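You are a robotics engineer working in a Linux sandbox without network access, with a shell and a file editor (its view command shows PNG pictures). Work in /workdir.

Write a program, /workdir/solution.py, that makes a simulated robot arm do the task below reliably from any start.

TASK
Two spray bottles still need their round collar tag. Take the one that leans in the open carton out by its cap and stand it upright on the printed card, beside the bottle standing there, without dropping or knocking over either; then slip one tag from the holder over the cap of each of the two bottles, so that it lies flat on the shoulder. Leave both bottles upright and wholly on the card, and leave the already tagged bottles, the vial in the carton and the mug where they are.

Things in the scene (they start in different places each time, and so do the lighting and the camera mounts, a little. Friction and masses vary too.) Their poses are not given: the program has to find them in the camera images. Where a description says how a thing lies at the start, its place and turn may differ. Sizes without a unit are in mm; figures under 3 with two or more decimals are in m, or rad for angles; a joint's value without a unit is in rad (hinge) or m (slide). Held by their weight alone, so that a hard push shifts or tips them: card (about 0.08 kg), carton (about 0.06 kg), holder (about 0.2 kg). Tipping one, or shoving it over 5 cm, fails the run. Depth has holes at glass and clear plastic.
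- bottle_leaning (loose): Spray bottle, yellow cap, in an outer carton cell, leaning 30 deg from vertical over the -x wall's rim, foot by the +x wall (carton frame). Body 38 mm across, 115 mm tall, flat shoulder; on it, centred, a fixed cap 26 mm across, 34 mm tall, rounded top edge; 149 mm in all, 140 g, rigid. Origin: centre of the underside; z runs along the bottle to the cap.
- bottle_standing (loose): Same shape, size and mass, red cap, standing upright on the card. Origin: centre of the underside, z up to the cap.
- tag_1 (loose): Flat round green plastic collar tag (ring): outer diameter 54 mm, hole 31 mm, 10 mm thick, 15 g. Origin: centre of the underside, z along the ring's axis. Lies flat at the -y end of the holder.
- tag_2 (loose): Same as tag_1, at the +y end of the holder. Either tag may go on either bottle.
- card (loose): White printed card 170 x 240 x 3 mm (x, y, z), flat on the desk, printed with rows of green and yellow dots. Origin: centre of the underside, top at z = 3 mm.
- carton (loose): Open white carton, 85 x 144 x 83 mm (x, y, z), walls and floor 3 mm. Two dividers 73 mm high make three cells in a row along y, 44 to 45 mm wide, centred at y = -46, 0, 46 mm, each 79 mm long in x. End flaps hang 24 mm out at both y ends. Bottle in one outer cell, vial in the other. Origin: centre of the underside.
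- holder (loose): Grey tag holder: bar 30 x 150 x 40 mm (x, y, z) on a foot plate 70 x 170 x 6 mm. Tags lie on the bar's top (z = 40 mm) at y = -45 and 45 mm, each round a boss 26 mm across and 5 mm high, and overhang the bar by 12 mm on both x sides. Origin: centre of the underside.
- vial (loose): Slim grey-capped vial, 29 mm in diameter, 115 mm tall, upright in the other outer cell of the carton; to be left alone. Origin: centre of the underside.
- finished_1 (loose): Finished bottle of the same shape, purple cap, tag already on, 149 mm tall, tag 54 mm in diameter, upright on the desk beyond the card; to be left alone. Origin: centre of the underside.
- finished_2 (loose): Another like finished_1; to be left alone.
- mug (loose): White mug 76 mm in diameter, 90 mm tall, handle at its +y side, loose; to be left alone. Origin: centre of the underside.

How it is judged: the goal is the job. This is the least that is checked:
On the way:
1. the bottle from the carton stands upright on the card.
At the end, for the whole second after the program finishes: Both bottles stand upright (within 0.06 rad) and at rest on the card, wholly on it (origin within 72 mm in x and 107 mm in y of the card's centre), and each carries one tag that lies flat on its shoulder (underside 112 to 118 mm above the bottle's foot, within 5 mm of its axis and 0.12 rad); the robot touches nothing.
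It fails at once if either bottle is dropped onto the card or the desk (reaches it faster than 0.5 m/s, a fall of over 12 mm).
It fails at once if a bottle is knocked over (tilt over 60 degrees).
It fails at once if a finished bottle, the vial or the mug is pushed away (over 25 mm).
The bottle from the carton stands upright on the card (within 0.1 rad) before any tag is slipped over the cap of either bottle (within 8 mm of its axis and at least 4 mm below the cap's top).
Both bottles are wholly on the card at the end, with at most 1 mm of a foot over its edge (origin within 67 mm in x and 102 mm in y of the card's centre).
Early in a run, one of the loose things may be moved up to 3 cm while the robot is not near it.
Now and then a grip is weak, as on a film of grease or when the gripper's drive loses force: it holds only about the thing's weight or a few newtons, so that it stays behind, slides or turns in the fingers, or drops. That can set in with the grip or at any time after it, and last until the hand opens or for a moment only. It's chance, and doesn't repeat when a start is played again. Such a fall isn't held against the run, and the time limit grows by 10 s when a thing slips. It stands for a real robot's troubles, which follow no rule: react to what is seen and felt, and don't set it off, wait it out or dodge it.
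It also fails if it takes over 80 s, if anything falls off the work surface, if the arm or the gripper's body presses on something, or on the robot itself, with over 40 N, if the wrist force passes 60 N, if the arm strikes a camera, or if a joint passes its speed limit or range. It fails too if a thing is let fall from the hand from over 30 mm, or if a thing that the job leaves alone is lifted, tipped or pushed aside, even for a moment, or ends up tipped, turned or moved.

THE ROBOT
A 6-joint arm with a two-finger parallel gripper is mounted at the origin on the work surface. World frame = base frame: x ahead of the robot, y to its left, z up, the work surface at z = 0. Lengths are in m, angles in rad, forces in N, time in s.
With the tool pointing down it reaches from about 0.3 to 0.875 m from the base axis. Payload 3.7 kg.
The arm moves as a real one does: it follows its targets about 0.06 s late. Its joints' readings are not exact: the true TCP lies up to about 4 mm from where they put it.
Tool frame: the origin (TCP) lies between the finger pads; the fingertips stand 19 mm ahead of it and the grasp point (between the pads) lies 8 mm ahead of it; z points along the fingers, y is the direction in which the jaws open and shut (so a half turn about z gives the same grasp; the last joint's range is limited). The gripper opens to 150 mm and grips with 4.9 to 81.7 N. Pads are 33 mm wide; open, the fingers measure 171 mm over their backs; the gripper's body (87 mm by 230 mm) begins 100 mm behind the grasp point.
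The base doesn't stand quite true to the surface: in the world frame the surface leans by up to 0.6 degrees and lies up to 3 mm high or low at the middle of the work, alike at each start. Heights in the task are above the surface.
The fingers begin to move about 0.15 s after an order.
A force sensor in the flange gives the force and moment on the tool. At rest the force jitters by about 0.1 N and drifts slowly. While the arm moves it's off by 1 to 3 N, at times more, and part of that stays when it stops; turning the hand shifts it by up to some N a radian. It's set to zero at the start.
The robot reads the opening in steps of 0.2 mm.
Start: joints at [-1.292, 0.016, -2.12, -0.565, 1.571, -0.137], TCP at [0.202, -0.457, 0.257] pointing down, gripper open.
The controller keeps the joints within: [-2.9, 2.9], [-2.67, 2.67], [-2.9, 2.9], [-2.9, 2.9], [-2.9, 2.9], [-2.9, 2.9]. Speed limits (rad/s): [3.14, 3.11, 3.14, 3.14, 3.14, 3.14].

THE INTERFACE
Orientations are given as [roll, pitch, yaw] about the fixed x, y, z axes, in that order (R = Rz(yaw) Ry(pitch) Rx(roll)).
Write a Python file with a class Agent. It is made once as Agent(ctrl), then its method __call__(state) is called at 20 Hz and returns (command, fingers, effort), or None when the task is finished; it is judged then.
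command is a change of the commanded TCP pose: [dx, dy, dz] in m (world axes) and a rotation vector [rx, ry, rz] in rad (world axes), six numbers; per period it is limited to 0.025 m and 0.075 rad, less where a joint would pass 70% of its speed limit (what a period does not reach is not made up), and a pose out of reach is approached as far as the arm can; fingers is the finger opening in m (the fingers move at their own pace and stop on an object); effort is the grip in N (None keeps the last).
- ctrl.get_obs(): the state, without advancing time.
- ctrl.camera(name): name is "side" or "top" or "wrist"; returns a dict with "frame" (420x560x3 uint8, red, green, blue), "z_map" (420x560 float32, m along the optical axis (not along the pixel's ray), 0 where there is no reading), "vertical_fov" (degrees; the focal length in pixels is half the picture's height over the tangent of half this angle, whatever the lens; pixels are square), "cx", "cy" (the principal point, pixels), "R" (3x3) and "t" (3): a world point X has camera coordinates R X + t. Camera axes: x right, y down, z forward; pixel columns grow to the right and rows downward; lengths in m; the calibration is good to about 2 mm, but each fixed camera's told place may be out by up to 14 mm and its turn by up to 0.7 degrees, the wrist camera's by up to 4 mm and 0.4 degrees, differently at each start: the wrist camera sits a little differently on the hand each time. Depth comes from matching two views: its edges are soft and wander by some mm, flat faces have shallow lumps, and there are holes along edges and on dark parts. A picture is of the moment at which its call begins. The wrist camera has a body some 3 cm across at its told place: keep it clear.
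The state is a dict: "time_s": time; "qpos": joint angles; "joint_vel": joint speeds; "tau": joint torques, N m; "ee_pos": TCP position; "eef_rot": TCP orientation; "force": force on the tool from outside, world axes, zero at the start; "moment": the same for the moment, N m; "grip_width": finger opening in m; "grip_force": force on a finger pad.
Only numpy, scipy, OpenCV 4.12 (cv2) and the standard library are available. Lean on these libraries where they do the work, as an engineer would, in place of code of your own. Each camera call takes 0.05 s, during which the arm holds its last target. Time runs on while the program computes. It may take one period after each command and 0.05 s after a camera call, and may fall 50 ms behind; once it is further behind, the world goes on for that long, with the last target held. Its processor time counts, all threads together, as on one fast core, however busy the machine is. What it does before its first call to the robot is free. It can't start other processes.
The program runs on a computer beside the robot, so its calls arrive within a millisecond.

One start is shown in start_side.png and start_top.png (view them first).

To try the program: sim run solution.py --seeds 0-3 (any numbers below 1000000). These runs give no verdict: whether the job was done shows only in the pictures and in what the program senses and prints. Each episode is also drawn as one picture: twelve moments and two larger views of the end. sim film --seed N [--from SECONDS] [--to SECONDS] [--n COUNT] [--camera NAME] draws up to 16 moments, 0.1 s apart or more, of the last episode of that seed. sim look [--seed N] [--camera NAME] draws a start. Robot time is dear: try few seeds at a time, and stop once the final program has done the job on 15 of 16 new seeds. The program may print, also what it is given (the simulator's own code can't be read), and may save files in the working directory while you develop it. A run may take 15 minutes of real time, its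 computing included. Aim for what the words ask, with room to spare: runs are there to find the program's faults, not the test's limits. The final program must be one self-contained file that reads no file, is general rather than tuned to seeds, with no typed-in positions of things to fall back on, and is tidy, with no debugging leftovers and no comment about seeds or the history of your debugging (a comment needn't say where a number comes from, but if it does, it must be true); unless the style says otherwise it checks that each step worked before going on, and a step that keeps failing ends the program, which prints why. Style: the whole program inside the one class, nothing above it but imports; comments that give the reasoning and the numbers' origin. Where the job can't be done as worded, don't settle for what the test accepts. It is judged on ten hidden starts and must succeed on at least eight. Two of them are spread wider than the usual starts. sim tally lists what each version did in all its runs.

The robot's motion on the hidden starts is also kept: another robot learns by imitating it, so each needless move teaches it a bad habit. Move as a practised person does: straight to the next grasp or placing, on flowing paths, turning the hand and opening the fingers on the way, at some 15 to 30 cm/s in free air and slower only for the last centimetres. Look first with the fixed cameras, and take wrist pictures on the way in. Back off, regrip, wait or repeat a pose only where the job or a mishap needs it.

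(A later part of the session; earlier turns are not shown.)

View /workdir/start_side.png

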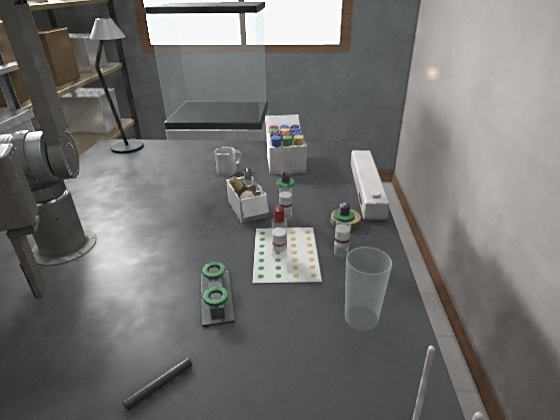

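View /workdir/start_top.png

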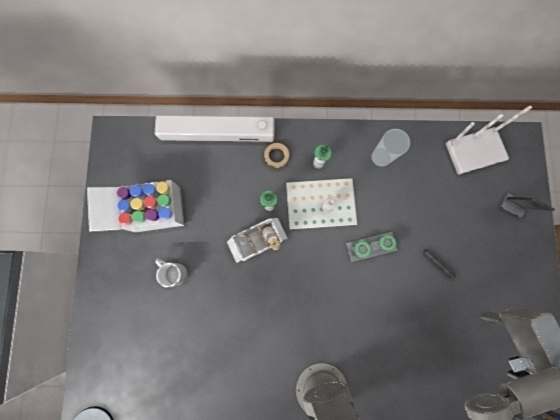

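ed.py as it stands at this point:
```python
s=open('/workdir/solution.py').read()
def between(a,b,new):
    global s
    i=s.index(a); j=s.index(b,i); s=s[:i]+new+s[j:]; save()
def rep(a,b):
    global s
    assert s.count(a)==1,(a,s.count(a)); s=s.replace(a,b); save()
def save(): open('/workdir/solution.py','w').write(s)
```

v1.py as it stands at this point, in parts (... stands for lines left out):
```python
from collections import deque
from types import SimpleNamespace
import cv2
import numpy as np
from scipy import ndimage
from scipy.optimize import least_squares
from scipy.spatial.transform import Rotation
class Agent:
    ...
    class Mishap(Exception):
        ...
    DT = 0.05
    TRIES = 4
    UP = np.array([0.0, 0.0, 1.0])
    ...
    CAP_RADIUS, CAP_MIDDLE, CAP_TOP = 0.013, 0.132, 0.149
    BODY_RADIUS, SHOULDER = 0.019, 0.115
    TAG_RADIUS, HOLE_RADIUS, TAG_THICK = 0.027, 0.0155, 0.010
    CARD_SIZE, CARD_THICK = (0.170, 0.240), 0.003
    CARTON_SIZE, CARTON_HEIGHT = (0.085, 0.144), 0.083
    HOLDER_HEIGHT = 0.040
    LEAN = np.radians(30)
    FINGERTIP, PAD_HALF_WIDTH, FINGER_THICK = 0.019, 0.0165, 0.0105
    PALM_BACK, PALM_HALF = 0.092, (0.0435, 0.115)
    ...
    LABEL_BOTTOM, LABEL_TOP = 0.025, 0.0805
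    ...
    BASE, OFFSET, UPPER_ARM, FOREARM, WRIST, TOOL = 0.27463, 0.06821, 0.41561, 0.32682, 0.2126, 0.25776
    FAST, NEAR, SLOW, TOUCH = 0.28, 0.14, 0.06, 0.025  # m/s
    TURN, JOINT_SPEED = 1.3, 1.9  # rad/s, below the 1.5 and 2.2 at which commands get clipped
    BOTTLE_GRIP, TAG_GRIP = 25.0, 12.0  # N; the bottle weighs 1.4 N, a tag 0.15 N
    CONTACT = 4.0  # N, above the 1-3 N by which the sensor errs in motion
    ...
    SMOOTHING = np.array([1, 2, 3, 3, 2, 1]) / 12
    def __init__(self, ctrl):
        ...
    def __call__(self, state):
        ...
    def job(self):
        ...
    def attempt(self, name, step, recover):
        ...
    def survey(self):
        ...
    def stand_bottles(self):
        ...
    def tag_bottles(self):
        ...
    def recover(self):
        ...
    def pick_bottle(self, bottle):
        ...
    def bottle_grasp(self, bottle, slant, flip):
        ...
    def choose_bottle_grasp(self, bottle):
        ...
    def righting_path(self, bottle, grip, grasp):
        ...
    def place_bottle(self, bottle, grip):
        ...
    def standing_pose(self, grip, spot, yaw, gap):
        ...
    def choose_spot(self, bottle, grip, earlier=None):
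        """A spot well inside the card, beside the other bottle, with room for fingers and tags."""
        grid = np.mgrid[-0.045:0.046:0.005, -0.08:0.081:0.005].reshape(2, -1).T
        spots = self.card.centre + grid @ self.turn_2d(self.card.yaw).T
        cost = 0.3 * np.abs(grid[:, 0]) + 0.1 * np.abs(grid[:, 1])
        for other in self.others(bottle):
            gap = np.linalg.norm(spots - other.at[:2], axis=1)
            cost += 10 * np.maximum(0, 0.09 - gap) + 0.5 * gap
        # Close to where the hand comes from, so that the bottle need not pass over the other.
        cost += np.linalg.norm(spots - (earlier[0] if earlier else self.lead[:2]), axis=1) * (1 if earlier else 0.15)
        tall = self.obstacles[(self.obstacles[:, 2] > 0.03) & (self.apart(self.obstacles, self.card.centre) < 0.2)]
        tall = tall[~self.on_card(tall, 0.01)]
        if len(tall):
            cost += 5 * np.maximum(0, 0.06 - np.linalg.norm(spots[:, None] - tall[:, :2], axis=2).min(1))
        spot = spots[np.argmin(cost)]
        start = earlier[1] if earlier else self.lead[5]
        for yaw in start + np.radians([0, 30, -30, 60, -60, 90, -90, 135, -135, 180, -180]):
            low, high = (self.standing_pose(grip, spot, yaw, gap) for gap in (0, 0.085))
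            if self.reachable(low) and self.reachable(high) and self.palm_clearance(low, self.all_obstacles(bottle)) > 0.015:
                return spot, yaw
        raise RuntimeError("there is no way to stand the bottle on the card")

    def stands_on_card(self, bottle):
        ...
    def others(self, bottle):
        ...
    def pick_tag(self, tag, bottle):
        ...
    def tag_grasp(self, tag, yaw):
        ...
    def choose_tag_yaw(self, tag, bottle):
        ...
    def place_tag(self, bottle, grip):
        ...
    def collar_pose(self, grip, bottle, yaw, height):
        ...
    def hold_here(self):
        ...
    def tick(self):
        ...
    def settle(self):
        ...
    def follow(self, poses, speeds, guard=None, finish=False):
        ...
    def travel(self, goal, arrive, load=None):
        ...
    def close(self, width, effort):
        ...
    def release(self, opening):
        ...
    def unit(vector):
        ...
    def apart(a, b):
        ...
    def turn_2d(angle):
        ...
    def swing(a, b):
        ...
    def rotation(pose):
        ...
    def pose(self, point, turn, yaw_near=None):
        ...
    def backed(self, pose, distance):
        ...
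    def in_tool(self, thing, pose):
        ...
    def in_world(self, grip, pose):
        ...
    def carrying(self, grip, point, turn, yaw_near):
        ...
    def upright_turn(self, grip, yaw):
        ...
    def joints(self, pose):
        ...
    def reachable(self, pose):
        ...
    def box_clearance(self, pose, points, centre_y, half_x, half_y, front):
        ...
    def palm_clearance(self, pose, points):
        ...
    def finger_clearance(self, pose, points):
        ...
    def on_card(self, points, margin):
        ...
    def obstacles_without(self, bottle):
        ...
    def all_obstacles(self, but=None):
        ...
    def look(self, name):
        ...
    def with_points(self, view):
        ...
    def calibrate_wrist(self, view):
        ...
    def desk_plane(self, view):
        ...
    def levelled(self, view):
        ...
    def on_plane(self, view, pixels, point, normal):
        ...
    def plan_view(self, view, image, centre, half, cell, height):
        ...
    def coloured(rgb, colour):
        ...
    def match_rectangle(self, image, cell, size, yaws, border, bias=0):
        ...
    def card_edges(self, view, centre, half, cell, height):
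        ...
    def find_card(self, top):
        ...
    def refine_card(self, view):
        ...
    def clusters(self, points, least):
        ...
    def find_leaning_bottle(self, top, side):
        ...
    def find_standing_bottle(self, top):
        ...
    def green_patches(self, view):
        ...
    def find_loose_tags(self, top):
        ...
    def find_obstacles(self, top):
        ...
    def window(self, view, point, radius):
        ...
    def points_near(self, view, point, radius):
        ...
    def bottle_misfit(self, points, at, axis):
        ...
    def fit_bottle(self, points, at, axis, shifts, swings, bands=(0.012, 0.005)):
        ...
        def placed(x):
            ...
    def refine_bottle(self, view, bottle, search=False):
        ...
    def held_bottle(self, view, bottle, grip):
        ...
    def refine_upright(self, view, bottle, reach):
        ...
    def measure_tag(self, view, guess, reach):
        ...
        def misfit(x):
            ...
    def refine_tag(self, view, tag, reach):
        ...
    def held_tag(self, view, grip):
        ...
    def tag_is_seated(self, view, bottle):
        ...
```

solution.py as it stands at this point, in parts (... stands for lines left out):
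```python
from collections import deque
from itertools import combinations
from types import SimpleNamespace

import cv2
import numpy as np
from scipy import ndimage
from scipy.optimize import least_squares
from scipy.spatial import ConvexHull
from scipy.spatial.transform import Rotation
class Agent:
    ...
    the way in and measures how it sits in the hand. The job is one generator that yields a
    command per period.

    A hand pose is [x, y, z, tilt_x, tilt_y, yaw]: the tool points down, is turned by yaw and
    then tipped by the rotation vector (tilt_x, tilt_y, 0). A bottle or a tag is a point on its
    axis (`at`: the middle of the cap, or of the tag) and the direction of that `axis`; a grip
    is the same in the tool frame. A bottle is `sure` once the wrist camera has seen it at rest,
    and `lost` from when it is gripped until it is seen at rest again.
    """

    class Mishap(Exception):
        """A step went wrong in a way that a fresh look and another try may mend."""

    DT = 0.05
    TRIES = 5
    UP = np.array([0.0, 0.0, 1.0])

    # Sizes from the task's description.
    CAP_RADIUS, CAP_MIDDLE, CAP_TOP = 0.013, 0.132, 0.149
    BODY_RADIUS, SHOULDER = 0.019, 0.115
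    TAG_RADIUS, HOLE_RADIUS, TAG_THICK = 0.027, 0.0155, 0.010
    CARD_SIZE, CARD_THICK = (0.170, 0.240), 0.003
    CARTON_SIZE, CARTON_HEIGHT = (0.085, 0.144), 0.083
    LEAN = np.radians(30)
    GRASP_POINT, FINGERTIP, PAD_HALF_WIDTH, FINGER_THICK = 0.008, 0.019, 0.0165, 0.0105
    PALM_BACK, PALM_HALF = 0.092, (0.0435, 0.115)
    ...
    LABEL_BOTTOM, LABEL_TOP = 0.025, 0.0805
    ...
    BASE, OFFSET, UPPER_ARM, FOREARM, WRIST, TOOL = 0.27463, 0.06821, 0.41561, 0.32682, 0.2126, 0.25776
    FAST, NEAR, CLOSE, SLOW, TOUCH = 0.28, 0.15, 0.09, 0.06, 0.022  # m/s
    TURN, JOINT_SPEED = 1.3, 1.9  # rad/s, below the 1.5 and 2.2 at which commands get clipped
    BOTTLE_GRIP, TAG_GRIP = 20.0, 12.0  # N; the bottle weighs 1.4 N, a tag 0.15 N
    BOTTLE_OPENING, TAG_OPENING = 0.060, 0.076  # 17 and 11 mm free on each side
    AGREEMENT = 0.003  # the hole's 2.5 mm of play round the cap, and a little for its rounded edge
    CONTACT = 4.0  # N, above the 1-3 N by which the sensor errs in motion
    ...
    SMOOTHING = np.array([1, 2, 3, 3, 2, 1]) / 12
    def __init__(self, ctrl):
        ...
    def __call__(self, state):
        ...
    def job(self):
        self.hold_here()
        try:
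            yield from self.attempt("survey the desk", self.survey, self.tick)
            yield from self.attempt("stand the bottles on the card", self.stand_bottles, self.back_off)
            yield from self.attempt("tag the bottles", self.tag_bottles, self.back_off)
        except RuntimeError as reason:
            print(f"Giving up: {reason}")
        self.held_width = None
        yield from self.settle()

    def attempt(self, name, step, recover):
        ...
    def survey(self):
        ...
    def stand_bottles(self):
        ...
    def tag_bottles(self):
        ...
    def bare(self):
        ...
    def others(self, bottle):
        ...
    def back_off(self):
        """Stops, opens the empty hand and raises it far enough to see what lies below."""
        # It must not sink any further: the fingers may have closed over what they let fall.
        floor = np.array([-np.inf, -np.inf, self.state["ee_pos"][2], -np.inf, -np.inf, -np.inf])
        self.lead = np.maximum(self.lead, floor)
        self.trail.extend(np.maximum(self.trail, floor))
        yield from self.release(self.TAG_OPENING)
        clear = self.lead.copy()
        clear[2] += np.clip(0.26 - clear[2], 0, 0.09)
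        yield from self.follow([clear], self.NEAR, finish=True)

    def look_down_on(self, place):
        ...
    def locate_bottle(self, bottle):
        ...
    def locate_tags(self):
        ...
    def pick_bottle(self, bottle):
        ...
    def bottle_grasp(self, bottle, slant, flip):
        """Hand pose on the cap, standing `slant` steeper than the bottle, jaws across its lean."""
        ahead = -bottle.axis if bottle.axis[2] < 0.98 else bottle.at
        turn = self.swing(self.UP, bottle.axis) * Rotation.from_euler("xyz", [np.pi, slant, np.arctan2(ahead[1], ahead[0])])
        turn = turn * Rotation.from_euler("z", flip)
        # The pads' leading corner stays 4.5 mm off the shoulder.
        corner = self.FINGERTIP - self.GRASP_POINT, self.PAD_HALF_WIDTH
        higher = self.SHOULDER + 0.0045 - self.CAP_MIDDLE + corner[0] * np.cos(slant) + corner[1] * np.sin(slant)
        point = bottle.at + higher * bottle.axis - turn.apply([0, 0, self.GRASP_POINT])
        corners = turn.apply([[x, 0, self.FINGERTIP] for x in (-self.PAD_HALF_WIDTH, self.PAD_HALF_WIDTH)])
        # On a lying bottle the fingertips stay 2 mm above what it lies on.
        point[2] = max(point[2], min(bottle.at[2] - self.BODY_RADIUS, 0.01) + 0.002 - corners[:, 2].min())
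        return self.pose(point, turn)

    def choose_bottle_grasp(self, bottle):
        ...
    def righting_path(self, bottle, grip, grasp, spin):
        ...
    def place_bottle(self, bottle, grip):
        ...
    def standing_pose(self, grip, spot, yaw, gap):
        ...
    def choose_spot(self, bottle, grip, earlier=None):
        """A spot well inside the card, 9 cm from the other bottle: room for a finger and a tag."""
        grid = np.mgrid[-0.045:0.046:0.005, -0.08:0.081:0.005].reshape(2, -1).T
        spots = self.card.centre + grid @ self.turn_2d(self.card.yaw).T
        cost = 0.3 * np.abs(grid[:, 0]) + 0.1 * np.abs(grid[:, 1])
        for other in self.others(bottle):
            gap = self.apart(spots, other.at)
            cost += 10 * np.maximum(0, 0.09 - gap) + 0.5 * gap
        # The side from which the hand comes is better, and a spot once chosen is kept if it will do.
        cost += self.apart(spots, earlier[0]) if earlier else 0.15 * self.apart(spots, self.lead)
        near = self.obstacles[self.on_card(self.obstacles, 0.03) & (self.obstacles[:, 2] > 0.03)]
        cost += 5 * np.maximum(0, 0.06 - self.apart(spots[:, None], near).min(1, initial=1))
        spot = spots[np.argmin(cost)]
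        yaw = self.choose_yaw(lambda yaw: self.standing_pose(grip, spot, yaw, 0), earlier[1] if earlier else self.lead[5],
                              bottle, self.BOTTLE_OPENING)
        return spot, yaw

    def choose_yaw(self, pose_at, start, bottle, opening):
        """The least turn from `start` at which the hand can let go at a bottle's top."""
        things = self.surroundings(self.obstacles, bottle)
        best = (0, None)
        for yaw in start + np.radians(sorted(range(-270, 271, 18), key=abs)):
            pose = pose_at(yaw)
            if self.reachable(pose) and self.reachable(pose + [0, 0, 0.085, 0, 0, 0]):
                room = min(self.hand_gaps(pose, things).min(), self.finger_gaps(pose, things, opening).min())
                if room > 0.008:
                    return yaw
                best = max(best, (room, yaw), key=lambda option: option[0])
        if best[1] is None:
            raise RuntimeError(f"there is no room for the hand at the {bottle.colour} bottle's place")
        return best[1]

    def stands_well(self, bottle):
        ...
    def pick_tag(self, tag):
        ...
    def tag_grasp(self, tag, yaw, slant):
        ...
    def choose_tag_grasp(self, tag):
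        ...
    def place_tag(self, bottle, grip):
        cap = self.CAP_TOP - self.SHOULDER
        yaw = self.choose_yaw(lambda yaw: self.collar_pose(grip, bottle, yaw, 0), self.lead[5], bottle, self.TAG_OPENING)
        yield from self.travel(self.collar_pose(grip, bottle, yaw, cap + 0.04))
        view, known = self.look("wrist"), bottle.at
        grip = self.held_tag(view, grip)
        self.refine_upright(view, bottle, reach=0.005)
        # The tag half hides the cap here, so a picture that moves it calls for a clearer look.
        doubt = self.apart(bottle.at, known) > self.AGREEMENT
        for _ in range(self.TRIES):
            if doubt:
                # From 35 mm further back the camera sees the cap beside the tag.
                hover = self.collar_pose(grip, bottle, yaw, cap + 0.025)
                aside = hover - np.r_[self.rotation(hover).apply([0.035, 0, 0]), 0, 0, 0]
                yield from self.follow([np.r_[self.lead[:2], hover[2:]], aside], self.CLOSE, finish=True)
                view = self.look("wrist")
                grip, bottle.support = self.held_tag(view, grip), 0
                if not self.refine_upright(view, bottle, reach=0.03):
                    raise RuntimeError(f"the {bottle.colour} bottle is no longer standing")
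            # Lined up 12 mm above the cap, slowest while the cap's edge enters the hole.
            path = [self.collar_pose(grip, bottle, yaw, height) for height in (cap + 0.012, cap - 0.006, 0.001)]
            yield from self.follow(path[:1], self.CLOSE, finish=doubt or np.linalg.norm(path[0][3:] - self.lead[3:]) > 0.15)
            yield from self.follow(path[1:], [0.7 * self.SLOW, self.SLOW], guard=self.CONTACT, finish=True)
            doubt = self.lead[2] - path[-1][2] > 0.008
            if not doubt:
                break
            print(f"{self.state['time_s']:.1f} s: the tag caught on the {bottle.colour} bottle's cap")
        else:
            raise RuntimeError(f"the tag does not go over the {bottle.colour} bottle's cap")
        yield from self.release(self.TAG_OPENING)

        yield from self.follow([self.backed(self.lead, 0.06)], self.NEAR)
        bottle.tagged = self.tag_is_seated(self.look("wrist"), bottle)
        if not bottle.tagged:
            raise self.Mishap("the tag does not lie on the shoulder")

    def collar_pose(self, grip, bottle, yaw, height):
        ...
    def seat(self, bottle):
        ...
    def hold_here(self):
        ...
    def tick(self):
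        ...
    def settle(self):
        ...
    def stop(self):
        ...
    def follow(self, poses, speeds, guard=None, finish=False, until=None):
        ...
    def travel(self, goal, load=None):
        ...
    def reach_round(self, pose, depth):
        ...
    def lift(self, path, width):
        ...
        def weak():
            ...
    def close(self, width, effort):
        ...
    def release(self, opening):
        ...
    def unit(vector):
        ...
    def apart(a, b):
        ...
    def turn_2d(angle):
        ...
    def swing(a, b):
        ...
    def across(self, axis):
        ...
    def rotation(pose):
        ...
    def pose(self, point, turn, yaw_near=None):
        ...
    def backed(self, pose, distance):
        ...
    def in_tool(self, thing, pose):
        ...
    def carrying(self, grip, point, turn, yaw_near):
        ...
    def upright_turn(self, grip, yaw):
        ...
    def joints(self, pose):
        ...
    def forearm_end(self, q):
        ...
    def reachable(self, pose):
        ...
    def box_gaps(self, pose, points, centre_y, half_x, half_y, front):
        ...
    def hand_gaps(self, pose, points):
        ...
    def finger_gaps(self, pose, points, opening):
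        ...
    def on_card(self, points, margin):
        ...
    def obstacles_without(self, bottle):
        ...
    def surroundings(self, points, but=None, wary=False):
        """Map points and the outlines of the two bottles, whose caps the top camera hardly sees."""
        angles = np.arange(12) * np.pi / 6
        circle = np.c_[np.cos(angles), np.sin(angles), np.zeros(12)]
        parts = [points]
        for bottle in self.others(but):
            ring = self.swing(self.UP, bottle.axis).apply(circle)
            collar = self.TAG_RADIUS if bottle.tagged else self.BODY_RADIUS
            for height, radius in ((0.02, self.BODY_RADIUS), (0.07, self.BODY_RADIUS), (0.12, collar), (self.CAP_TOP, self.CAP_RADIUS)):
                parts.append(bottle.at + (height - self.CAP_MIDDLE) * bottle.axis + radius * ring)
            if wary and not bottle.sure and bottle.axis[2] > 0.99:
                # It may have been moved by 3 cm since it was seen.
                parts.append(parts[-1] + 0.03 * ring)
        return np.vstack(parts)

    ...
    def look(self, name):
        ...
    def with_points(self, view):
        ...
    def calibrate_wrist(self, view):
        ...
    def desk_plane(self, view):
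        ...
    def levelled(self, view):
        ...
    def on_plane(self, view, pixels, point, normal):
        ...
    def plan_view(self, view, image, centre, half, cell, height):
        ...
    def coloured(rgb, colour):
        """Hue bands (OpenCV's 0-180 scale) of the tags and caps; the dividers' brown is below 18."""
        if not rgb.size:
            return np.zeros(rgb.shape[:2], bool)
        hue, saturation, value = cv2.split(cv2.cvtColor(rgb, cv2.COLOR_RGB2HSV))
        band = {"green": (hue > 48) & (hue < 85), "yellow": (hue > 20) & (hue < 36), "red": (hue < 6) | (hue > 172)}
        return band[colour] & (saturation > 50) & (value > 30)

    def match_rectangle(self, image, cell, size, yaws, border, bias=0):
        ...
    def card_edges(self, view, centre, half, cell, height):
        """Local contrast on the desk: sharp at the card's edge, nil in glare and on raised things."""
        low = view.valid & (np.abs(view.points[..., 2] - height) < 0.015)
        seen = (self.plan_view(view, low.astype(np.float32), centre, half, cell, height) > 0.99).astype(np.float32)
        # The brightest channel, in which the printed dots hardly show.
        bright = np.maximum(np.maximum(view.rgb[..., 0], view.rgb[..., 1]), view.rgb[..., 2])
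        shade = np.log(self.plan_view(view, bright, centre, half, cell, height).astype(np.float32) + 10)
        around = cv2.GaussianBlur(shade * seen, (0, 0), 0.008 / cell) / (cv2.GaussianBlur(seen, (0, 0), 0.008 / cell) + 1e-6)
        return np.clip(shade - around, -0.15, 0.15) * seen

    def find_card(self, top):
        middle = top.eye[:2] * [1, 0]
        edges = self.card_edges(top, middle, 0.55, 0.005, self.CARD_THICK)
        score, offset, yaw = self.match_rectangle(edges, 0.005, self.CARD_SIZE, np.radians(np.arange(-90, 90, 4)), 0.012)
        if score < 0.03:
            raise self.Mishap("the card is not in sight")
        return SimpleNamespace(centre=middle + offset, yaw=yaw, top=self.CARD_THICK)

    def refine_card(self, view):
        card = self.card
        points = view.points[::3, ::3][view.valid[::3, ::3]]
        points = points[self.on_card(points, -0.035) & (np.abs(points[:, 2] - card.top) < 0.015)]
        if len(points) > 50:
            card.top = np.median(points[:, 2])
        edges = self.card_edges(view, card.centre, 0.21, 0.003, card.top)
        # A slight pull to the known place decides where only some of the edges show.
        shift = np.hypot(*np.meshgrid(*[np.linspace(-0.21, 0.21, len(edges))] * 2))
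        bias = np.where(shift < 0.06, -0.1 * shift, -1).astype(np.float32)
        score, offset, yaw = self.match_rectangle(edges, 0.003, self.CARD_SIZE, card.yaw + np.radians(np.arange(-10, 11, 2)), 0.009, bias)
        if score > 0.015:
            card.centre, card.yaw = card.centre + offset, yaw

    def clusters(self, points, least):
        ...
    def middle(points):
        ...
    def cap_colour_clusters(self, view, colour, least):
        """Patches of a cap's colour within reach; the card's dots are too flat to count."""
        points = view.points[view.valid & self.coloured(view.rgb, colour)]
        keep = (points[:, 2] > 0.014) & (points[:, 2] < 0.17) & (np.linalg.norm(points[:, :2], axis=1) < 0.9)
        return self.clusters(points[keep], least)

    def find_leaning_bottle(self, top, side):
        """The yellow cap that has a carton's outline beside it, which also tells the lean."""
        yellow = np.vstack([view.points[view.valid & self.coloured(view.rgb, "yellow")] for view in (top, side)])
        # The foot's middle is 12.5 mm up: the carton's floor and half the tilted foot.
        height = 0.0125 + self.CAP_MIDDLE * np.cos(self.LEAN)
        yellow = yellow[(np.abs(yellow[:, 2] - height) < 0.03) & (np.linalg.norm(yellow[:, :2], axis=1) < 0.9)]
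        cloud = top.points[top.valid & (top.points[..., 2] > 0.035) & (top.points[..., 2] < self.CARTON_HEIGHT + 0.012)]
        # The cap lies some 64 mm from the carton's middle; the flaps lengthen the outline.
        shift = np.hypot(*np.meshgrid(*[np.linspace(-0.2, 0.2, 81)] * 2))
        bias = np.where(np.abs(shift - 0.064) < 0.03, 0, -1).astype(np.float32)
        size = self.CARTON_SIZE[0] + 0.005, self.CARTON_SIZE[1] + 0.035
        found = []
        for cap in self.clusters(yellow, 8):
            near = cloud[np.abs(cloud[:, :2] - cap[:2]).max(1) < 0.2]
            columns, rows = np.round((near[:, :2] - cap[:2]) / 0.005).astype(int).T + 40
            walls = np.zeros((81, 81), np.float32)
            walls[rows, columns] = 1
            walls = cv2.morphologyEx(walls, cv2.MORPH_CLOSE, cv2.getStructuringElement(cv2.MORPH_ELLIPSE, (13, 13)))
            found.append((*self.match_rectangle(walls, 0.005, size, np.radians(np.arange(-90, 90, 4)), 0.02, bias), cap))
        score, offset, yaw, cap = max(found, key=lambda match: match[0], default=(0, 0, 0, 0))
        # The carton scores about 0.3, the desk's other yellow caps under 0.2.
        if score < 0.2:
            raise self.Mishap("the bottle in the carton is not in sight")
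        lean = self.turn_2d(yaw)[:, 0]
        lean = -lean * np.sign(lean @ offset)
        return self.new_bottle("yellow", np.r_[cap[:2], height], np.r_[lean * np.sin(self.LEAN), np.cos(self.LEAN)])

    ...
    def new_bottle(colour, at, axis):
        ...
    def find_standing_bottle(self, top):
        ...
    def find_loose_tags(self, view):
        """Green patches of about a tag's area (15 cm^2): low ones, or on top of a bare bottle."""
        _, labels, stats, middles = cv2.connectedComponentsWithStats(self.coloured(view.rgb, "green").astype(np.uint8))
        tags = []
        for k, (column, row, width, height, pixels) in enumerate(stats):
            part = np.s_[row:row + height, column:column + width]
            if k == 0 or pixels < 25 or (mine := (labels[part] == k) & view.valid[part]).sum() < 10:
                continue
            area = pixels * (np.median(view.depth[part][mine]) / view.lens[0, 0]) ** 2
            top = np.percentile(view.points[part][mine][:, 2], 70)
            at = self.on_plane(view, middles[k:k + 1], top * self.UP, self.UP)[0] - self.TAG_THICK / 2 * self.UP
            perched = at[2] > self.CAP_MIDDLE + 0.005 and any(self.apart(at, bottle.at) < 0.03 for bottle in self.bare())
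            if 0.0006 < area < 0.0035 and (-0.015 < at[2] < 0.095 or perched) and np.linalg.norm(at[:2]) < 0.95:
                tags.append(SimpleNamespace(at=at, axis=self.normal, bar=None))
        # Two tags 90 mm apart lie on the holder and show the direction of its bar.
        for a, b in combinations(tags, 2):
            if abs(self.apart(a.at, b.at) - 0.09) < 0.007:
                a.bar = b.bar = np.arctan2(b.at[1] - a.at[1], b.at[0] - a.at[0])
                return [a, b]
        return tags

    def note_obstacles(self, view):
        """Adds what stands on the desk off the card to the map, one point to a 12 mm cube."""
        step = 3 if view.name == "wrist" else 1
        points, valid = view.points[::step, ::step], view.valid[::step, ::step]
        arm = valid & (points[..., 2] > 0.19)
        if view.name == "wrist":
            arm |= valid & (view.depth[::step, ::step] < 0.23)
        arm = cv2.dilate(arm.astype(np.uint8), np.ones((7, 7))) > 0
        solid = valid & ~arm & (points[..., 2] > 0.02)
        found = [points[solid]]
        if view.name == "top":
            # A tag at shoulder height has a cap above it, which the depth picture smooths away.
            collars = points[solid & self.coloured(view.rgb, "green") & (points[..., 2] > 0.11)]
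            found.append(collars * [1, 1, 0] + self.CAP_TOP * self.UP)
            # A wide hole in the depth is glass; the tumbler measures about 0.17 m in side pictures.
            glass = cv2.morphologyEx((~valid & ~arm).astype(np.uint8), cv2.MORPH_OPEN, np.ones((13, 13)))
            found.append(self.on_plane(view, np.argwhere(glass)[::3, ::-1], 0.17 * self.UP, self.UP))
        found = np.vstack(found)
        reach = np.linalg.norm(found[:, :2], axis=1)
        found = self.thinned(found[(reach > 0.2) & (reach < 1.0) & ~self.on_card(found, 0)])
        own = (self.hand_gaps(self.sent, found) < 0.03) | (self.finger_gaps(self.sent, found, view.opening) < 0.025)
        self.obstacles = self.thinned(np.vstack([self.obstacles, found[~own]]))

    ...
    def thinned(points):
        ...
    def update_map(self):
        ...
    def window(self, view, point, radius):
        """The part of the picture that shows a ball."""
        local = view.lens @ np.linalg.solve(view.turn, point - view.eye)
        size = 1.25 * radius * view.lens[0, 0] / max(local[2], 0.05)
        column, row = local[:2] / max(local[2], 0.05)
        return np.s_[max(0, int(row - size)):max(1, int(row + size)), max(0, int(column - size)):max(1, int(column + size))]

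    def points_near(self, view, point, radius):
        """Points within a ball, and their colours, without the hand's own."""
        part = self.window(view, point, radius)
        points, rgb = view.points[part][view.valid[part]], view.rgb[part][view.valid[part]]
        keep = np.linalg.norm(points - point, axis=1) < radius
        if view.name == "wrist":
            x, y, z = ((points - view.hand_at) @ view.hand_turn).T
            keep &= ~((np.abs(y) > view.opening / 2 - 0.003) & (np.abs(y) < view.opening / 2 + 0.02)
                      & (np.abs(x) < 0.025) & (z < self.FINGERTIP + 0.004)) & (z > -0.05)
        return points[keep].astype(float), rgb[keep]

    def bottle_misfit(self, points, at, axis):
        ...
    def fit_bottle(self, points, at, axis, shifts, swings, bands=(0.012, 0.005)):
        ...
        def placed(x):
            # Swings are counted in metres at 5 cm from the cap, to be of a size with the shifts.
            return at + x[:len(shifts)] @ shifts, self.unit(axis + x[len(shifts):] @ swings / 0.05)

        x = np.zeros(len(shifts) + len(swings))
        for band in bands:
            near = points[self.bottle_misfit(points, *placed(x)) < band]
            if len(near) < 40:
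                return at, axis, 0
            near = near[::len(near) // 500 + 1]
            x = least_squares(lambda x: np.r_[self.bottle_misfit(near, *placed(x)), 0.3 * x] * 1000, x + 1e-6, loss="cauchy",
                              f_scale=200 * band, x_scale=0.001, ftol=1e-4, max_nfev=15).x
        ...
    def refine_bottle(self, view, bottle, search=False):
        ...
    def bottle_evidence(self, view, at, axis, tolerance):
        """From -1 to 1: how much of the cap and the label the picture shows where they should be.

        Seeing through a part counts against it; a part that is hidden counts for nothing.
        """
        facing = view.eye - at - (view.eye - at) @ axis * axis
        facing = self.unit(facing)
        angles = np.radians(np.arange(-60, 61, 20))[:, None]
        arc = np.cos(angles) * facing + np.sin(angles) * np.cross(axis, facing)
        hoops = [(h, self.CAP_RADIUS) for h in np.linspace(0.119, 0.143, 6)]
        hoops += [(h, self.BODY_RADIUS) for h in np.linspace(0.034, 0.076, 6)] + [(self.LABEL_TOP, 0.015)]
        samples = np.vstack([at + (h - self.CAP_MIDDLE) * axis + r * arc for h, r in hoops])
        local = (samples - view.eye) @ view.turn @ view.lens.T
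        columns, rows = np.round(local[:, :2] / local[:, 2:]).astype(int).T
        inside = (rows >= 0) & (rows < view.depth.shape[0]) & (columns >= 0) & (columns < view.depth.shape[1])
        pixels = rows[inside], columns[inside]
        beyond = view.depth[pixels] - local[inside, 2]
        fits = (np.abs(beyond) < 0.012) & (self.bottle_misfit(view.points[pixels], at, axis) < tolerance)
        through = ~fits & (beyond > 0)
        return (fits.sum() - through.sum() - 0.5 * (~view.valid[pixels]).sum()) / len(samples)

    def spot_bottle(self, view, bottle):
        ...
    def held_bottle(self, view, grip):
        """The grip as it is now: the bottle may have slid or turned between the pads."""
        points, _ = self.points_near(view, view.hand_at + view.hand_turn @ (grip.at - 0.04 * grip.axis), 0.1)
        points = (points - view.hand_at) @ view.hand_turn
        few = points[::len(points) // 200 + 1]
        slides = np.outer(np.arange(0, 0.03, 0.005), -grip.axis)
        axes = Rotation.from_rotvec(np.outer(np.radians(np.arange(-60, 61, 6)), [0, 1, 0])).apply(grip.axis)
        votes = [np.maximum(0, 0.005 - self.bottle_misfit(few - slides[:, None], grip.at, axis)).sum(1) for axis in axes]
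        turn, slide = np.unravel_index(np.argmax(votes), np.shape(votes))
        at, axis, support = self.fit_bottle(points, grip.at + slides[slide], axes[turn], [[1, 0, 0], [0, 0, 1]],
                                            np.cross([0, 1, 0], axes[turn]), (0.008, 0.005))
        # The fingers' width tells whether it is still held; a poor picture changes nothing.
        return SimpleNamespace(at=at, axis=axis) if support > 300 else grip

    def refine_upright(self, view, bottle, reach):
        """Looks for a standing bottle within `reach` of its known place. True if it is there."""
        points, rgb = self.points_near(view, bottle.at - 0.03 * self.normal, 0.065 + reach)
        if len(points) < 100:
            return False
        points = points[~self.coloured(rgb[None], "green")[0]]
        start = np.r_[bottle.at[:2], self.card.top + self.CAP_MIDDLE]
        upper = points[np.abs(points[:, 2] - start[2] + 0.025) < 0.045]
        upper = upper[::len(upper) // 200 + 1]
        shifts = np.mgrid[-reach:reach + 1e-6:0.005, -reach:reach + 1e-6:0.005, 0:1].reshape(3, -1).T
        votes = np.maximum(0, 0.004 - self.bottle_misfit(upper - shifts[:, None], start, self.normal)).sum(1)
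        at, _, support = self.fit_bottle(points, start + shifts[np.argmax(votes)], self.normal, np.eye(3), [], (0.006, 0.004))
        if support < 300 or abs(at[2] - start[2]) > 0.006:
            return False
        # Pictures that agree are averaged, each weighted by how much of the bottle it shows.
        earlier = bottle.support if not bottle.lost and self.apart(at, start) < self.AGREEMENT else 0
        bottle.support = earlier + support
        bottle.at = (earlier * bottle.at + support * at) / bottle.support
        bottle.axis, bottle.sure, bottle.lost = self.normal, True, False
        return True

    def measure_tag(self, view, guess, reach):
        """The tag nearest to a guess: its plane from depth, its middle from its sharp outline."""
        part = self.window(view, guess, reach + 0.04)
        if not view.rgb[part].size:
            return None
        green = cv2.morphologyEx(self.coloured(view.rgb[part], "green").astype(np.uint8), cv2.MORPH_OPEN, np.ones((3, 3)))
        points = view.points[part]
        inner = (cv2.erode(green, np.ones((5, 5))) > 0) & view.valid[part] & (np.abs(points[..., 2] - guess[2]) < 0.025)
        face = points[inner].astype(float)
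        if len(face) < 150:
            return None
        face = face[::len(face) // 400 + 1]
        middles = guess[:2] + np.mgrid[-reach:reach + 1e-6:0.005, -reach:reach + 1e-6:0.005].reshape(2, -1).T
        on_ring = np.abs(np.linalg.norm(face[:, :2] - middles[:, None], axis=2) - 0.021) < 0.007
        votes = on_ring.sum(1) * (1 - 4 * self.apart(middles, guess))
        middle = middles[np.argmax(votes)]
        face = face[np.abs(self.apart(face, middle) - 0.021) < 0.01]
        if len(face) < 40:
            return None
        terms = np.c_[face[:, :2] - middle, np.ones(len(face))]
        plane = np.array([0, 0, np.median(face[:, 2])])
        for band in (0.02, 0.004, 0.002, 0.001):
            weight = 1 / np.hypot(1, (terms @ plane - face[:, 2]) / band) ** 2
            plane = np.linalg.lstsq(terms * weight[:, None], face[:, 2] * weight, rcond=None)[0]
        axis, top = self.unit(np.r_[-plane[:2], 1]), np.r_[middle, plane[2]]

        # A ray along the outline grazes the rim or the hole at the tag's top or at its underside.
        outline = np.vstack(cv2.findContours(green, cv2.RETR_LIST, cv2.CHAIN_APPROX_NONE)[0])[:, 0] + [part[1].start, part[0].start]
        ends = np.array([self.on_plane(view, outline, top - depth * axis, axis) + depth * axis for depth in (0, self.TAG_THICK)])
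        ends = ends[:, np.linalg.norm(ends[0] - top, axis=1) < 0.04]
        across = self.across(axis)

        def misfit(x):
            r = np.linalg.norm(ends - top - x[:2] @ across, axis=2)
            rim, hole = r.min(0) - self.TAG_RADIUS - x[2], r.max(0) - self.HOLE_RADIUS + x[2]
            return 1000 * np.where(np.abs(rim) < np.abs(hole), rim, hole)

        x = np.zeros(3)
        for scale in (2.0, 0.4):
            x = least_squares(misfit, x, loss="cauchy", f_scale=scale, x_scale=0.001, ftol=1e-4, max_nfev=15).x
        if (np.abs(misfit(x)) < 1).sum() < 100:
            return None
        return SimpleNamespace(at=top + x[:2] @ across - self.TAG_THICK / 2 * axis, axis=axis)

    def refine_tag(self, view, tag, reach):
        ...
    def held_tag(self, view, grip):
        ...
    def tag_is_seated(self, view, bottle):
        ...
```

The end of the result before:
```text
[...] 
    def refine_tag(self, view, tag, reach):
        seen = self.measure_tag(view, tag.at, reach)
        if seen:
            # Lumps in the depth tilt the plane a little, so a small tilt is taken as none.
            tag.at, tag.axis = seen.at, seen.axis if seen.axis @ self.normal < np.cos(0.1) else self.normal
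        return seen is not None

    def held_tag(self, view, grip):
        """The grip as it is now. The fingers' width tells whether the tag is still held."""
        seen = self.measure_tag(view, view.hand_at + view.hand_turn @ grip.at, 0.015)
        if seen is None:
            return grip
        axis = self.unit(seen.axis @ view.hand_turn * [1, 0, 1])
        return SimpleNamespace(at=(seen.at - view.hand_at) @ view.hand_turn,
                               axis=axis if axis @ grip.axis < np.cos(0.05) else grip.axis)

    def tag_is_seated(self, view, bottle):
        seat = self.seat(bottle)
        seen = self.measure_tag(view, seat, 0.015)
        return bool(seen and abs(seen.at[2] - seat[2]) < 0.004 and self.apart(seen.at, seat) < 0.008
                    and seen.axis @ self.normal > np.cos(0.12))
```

```bash
cd /workdir; cat > p.py <<'E'
from ed import *
rep('''        turn = self.swing(self.UP, bottle.axis) * Rotation.from_euler("xyz", [np.pi, slant, np.arctan2(ahead[1], ahead[0])])
        turn = turn * Rotation.from_euler("z", flip)
''','''        turn = Rotation.from_euler("xyz", [np.pi, slant, np.arctan2(ahead[1], ahead[0])])
        turn = self.swing(self.UP, bottle.axis) * turn * Rotation.from_euler("z", flip)
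''')
between("        yaw = self.choose_yaw(lambda yaw: self.standing_pose","        best = (0, None)",'''        start = earlier[1] if earlier else self.lead[5]
        return spot, self.choose_yaw(partial(self.standing_pose, grip, spot), start, bottle, self.BOTTLE_OPENING)

    def choose_yaw(self, pose_at, start, bottle, opening):
        """The least turn from `start` at which the hand can let go at pose_at(yaw, height 0)."""
        things = self.surroundings(self.obstacles_without(bottle), bottle)
''')
rep("pose = pose_at(yaw)\n            if self.reachable(pose) and self.reachable(pose + [0, 0, 0.085, 0, 0, 0]):","pose = pose_at(yaw, 0)\n            if self.reachable(pose) and self.reachable(pose_at(yaw, 0.085)):")
rep("lambda yaw: self.collar_pose(grip, bottle, yaw, 0), self.lead","partial(self.collar_pose, grip, bottle), self.lead")
rep("from itertools","from functools import partial\nfrom itertools")
rep('''            yield from self.follow(path[:1], self.CLOSE, finish=doubt or np.linalg.norm(path[0][3:] - self.lead[3:]) > 0.15)''','''            askew = np.linalg.norm(path[0][3:] - self.lead[3:]) > 0.15
            yield from self.follow(path[:1], self.CLOSE, finish=doubt or askew)''')
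rep('''            for height, radius in ((0.02, self.BODY_RADIUS), (0.07, self.BODY_RADIUS), (0.12, collar), (self.CAP_TOP, self.CAP_RADIUS)):''','''            radii = self.BODY_RADIUS, self.BODY_RADIUS, collar, self.CAP_RADIUS
            for height, radius in zip((0.02, 0.07, 0.12, self.CAP_TOP), radii):''')
rep('''        around = cv2.GaussianBlur(shade * seen, (0, 0), 0.008 / cell) / (cv2.GaussianBlur(seen, (0, 0), 0.008 / cell) + 1e-6)
        return np.clip(shade - around, -0.15, 0.15) * seen''','''        total, weight = (cv2.GaussianBlur(image, (0, 0), 0.008 / cell) for image in (shade * seen, seen))
        return np.clip(shade - total / (weight + 1e-6), -0.15, 0.15) * seen''')
rep('''        score, offset, yaw = self.match_rectangle(edges, 0.005, self.CARD_SIZE, np.radians(np.arange(-90, 90, 4)), 0.012)
''','''        score, offset, yaw = self.match_rectangle(edges, 0.005, self.CARD_SIZE, self.ALL_YAWS, 0.012)
        # A card in full view scores about 0.1.
''')
rep("size, np.radians(np.arange(-90, 90, 4)), 0.02","size, self.ALL_YAWS, 0.02")
rep("    UP = np.array([0.0, 0.0, 1.0])\n","    UP = np.array([0.0, 0.0, 1.0])\n    ALL_YAWS = np.radians(np.arange(-90, 90, 4))  # a rectangle looks the same after a half turn\n")
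rep('''        score, offset, yaw = self.match_rectangle(edges, 0.003, self.CARD_SIZE, card.yaw + np.radians(np.arange(-10, 11, 2)), 0.009, bias)
''','''        yaws = card.yaw + np.radians(np.arange(-10, 11, 2))
        score, offset, yaw = self.match_rectangle(edges, 0.003, self.CARD_SIZE, yaws, 0.009, bias)
''')
rep('''            card.centre, card.yaw = card.centre + offset, yaw
''','''            card.centre, card.yaw = card.centre + offset, yaw
            self.obstacles = self.obstacles[~self.on_card(self.obstacles, 0)]
''')
rep("any(self.apart(at, bottle.at) < 0.03 for bottle in self.bare())","any(self.apart(at, b.at) < 0.03 for b in self.bare())")
rep('''        return np.s_[max(0, int(row - size)):max(1, int(row + size)), max(0, int(column - size)):max(1, int(column + size))]''','''        return tuple(slice(max(0, int(middle - size)), max(1, int(middle + size))) for middle in (row, column))''')
rep('''            x = least_squares(lambda x: np.r_[self.bottle_misfit(near, *placed(x)), 0.3 * x] * 1000, x + 1e-6, loss="cauchy",
                              f_scale=200 * band,''','''            # Residuals in mm; the weak pull to the start holds what the picture leaves open.
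            x = least_squares(lambda x: np.r_[self.bottle_misfit(near, *placed(x)), 0.3 * x] * 1000, x + 1e-6,
                              loss="cauchy", f_scale=200 * band,''')
rep('''        votes = [np.maximum(0, 0.005 - self.bottle_misfit(few - slides[:, None], grip.at, axis)).sum(1) for axis in axes]''','''        slid = few - slides[:, None]
        votes = [np.maximum(0, 0.005 - self.bottle_misfit(slid, grip.at, axis)).sum(1) for axis in axes]''')
rep('''        at, _, support = self.fit_bottle(points, start + shifts[np.argmax(votes)], self.normal, np.eye(3), [], (0.006, 0.004))''','''        best = start + shifts[np.argmax(votes)]
        at, _, support = self.fit_bottle(points, best, self.normal, np.eye(3), [], (0.006, 0.004))''')
rep('''        green = cv2.morphologyEx(self.coloured(view.rgb[part], "green").astype(np.uint8), cv2.MORPH_OPEN, np.ones((3, 3)))
''','''        green = self.coloured(view.rgb[part], "green").astype(np.uint8)
        green = cv2.morphologyEx(green, cv2.MORPH_OPEN, np.ones((3, 3)))
''')
between("        outline = np.vstack(cv2","        ends = ends[:,",'''        contours, _ = cv2.findContours(green, cv2.RETR_LIST, cv2.CHAIN_APPROX_NONE)
        outline = np.vstack(contours)[:, 0] + [part[1].start, part[0].start]
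        ends = np.array([self.on_plane(view, outline, top - depth * axis, axis) + depth * axis
                         for depth in (0, self.TAG_THICK)])
''')
rep("        def misfit(x):\n","        def misfit(x):\n            # x: the middle's shift, and how much too wide the colour makes the ring look.\n")
rep("        on_ring = np.abs(","        # The ring's face is a band round a circle of 21 mm radius.\n        on_ring = np.abs(")
between("        if view.name == \"wrist\":\n            x, y, z = ((points - view.hand_at)","        return points[keep]",'''        x, y, z = ((points - view.hand_at) @ view.hand_turn).T
        outside = np.abs(y) - view.opening / 2
        finger = (outside > -0.003) & (outside < 0.02) & (np.abs(x) < 0.025) & (z < self.FINGERTIP + 0.004)
        keep = (np.linalg.norm(points - point, axis=1) < radius) & ~finger & (z > -0.05)
''')
rep("        keep = np.linalg.norm(points - point, axis=1) < radius\n","")
rep('''Hue bands (OpenCV's 0-180 scale) of the tags and caps; the dividers' brown is below 18.''','''Pixels of the tags' or a cap's colour, by hue on OpenCV's 0-180 scale.''')
rep("        facing = view.eye - at - (view.eye - at) @ axis * axis\n        facing = self.unit(facing)","        facing = self.unit(view.eye - at - (view.eye - at) @ axis * axis)")
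rep('''self.tag_bottles, self.back_off)
''','''self.tag_bottles, self.back_off)
            print("Both bottles stand on the card with their tags on.")
''')
rep('''        """Stops, opens the empty hand''','''        """Stops, opens the empty hand''')
rep("keep = (points[:, 2] > 0.014) & (points[:, 2] < 0.17) & (np.linalg.norm(points[:, :2], axis=1) < 0.9)\n        return self.clusters(points[keep], least)","raised = (points[:, 2] > self.card.top + 0.009) & (points[:, 2] < 0.17)\n        return self.clusters(points[raised & (np.linalg.norm(points[:, :2], axis=1) < 0.9)], least)")
rep("and `lost` from when it is gripped until it is seen at rest again.","and `lost` from when the hand goes for it until it is seen at rest again.")
E
python3 p.py; awk 'length>120' solution.py; wc -l solution.py; grep -o 'def [a-z_0-9]*' solution.py | sort | uniq -d; OMP_NUM_THREADS=1 python3 t3.py | head -8; sim run solution.py --seeds 100-107
```

```text
1216 solution.py
map (None, 0.015) ((np.float64(0.3490658503988659), 0, np.float64(0.0)), 0.006)
2.8 yellow (False, 0.114) [ 0.399 -0.212  0.127] [0. 1. 0.] -0.88
2.8 red (True, 0.115) [ 0.475 -0.052  0.136] [0.006 0.006 1.   ] 0.7
3.9 yellow (False, 0.13) [ 0.399 -0.212  0.127] [0. 1. 0.] -0.87
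3.9 red (True, 0.107) [ 0.475 -0.053  0.136] [0.006 0.006 1.   ] 0.79
5.9 yellow (True, 0.215) [ 0.394 -0.21   0.128] [-0.504 -0.04   0.863] 0.61
5.9 red (False, 0.002) [ 0.471 -0.048  0.135] [0. 1. 0.] -0.95
7.0 yellow (True, 0.21) [ 0.395 -0.21   0.128] [-0.508 -0.015  0.861] 0.53
seed 100: ran (22.87 s, 0.23 s of it while the program computed)
  peaks (forces smoothed over 0.04 s; joint_speed as a share of its limit): {'wrist_N': 10.9, 'joint_speed': 0.58}
  printed:
    Both bottles stand on the card with their tags on.
seed 101: ran (21.92 s, 0.23 s of it while the program computed)
  peaks (forces smoothed over 0.04 s; joint_speed as a share of its limit): {'wrist_N': 3.98, 'joint_speed': 0.52}
  printed:
    Both bottles stand on the card with their tags on.
seed 102: ran (21.42 s, 0.23 s of it while the program computed)
  peaks (forces smoothed over 0.04 s; joint_speed as a share of its limit): {'wrist_N': 12.75, 'joint_speed': 0.58}
  printed:
    Both bottles stand on the card with their tags on.
seed 103: ran (22.77 s, 0.23 s of it while the program computed)
  peaks (forces smoothed over 0.04 s; joint_speed as a share of its limit): {'wrist_N': 10.45, 'joint_speed': 0.61}
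  printed:
    Both bottles stand on the card with their tags on.
seed 104: ran (24.32 s, 0.22 s of it while the program computed)
  peaks (forces smoothed over 0.04 s; joint_speed as a share of its limit): {'wrist_N': 9.46, 'joint_speed': 0.6}
  printed:
    Both bottles stand on the card with their tags on.
seed 105: ran (21.42 s, 0.23 s of it while the program computed)
  peaks (forces smoothed over 0.04 s; joint_speed as a share of its limit): {'wrist_N': 11.96, 'joint_speed': 0.49}
  printed:
    Both bottles stand on the card with their tags on.
seed 106: ran (24.03 s, 0.23 s of it while the program computed)
  peaks (forces smoothed over 0.04 s; joint_speed as a share of its limit): {'wrist_N': 9.57, 'joint_speed': 0.58}
  printed:
    Both bottles stand on the card with their tags on.
seed 107: ran (21.52 s, 0.23 s of it while the program computed)
  peaks (forces smoothed over 0.04 s; joint_speed as a share of its limit): {'wrist_N': 9.4, 'joint_speed': 0.56}
  printed:
    Both bottles stand on the card with their tags on.
seed 100 drawn, picture: /workdir/pics/film_38_100.png
seed 101 drawn, picture: /workdir/pics/film_38_101.png
seed 102 drawn, picture: /workdir/pics/film_38_102.png
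seed 103 drawn, picture: /workdir/pics/film_38_103.png
seed 104 drawn, picture: /workdir/pics/film_38_104.png
seed 105 drawn, picture: /workdir/pics/film_38_105.png
seed 106 drawn, picture: /workdir/pics/film_38_106.png
seed 107 drawn, picture: /workdir/pics/film_38_107.png
8 run
```

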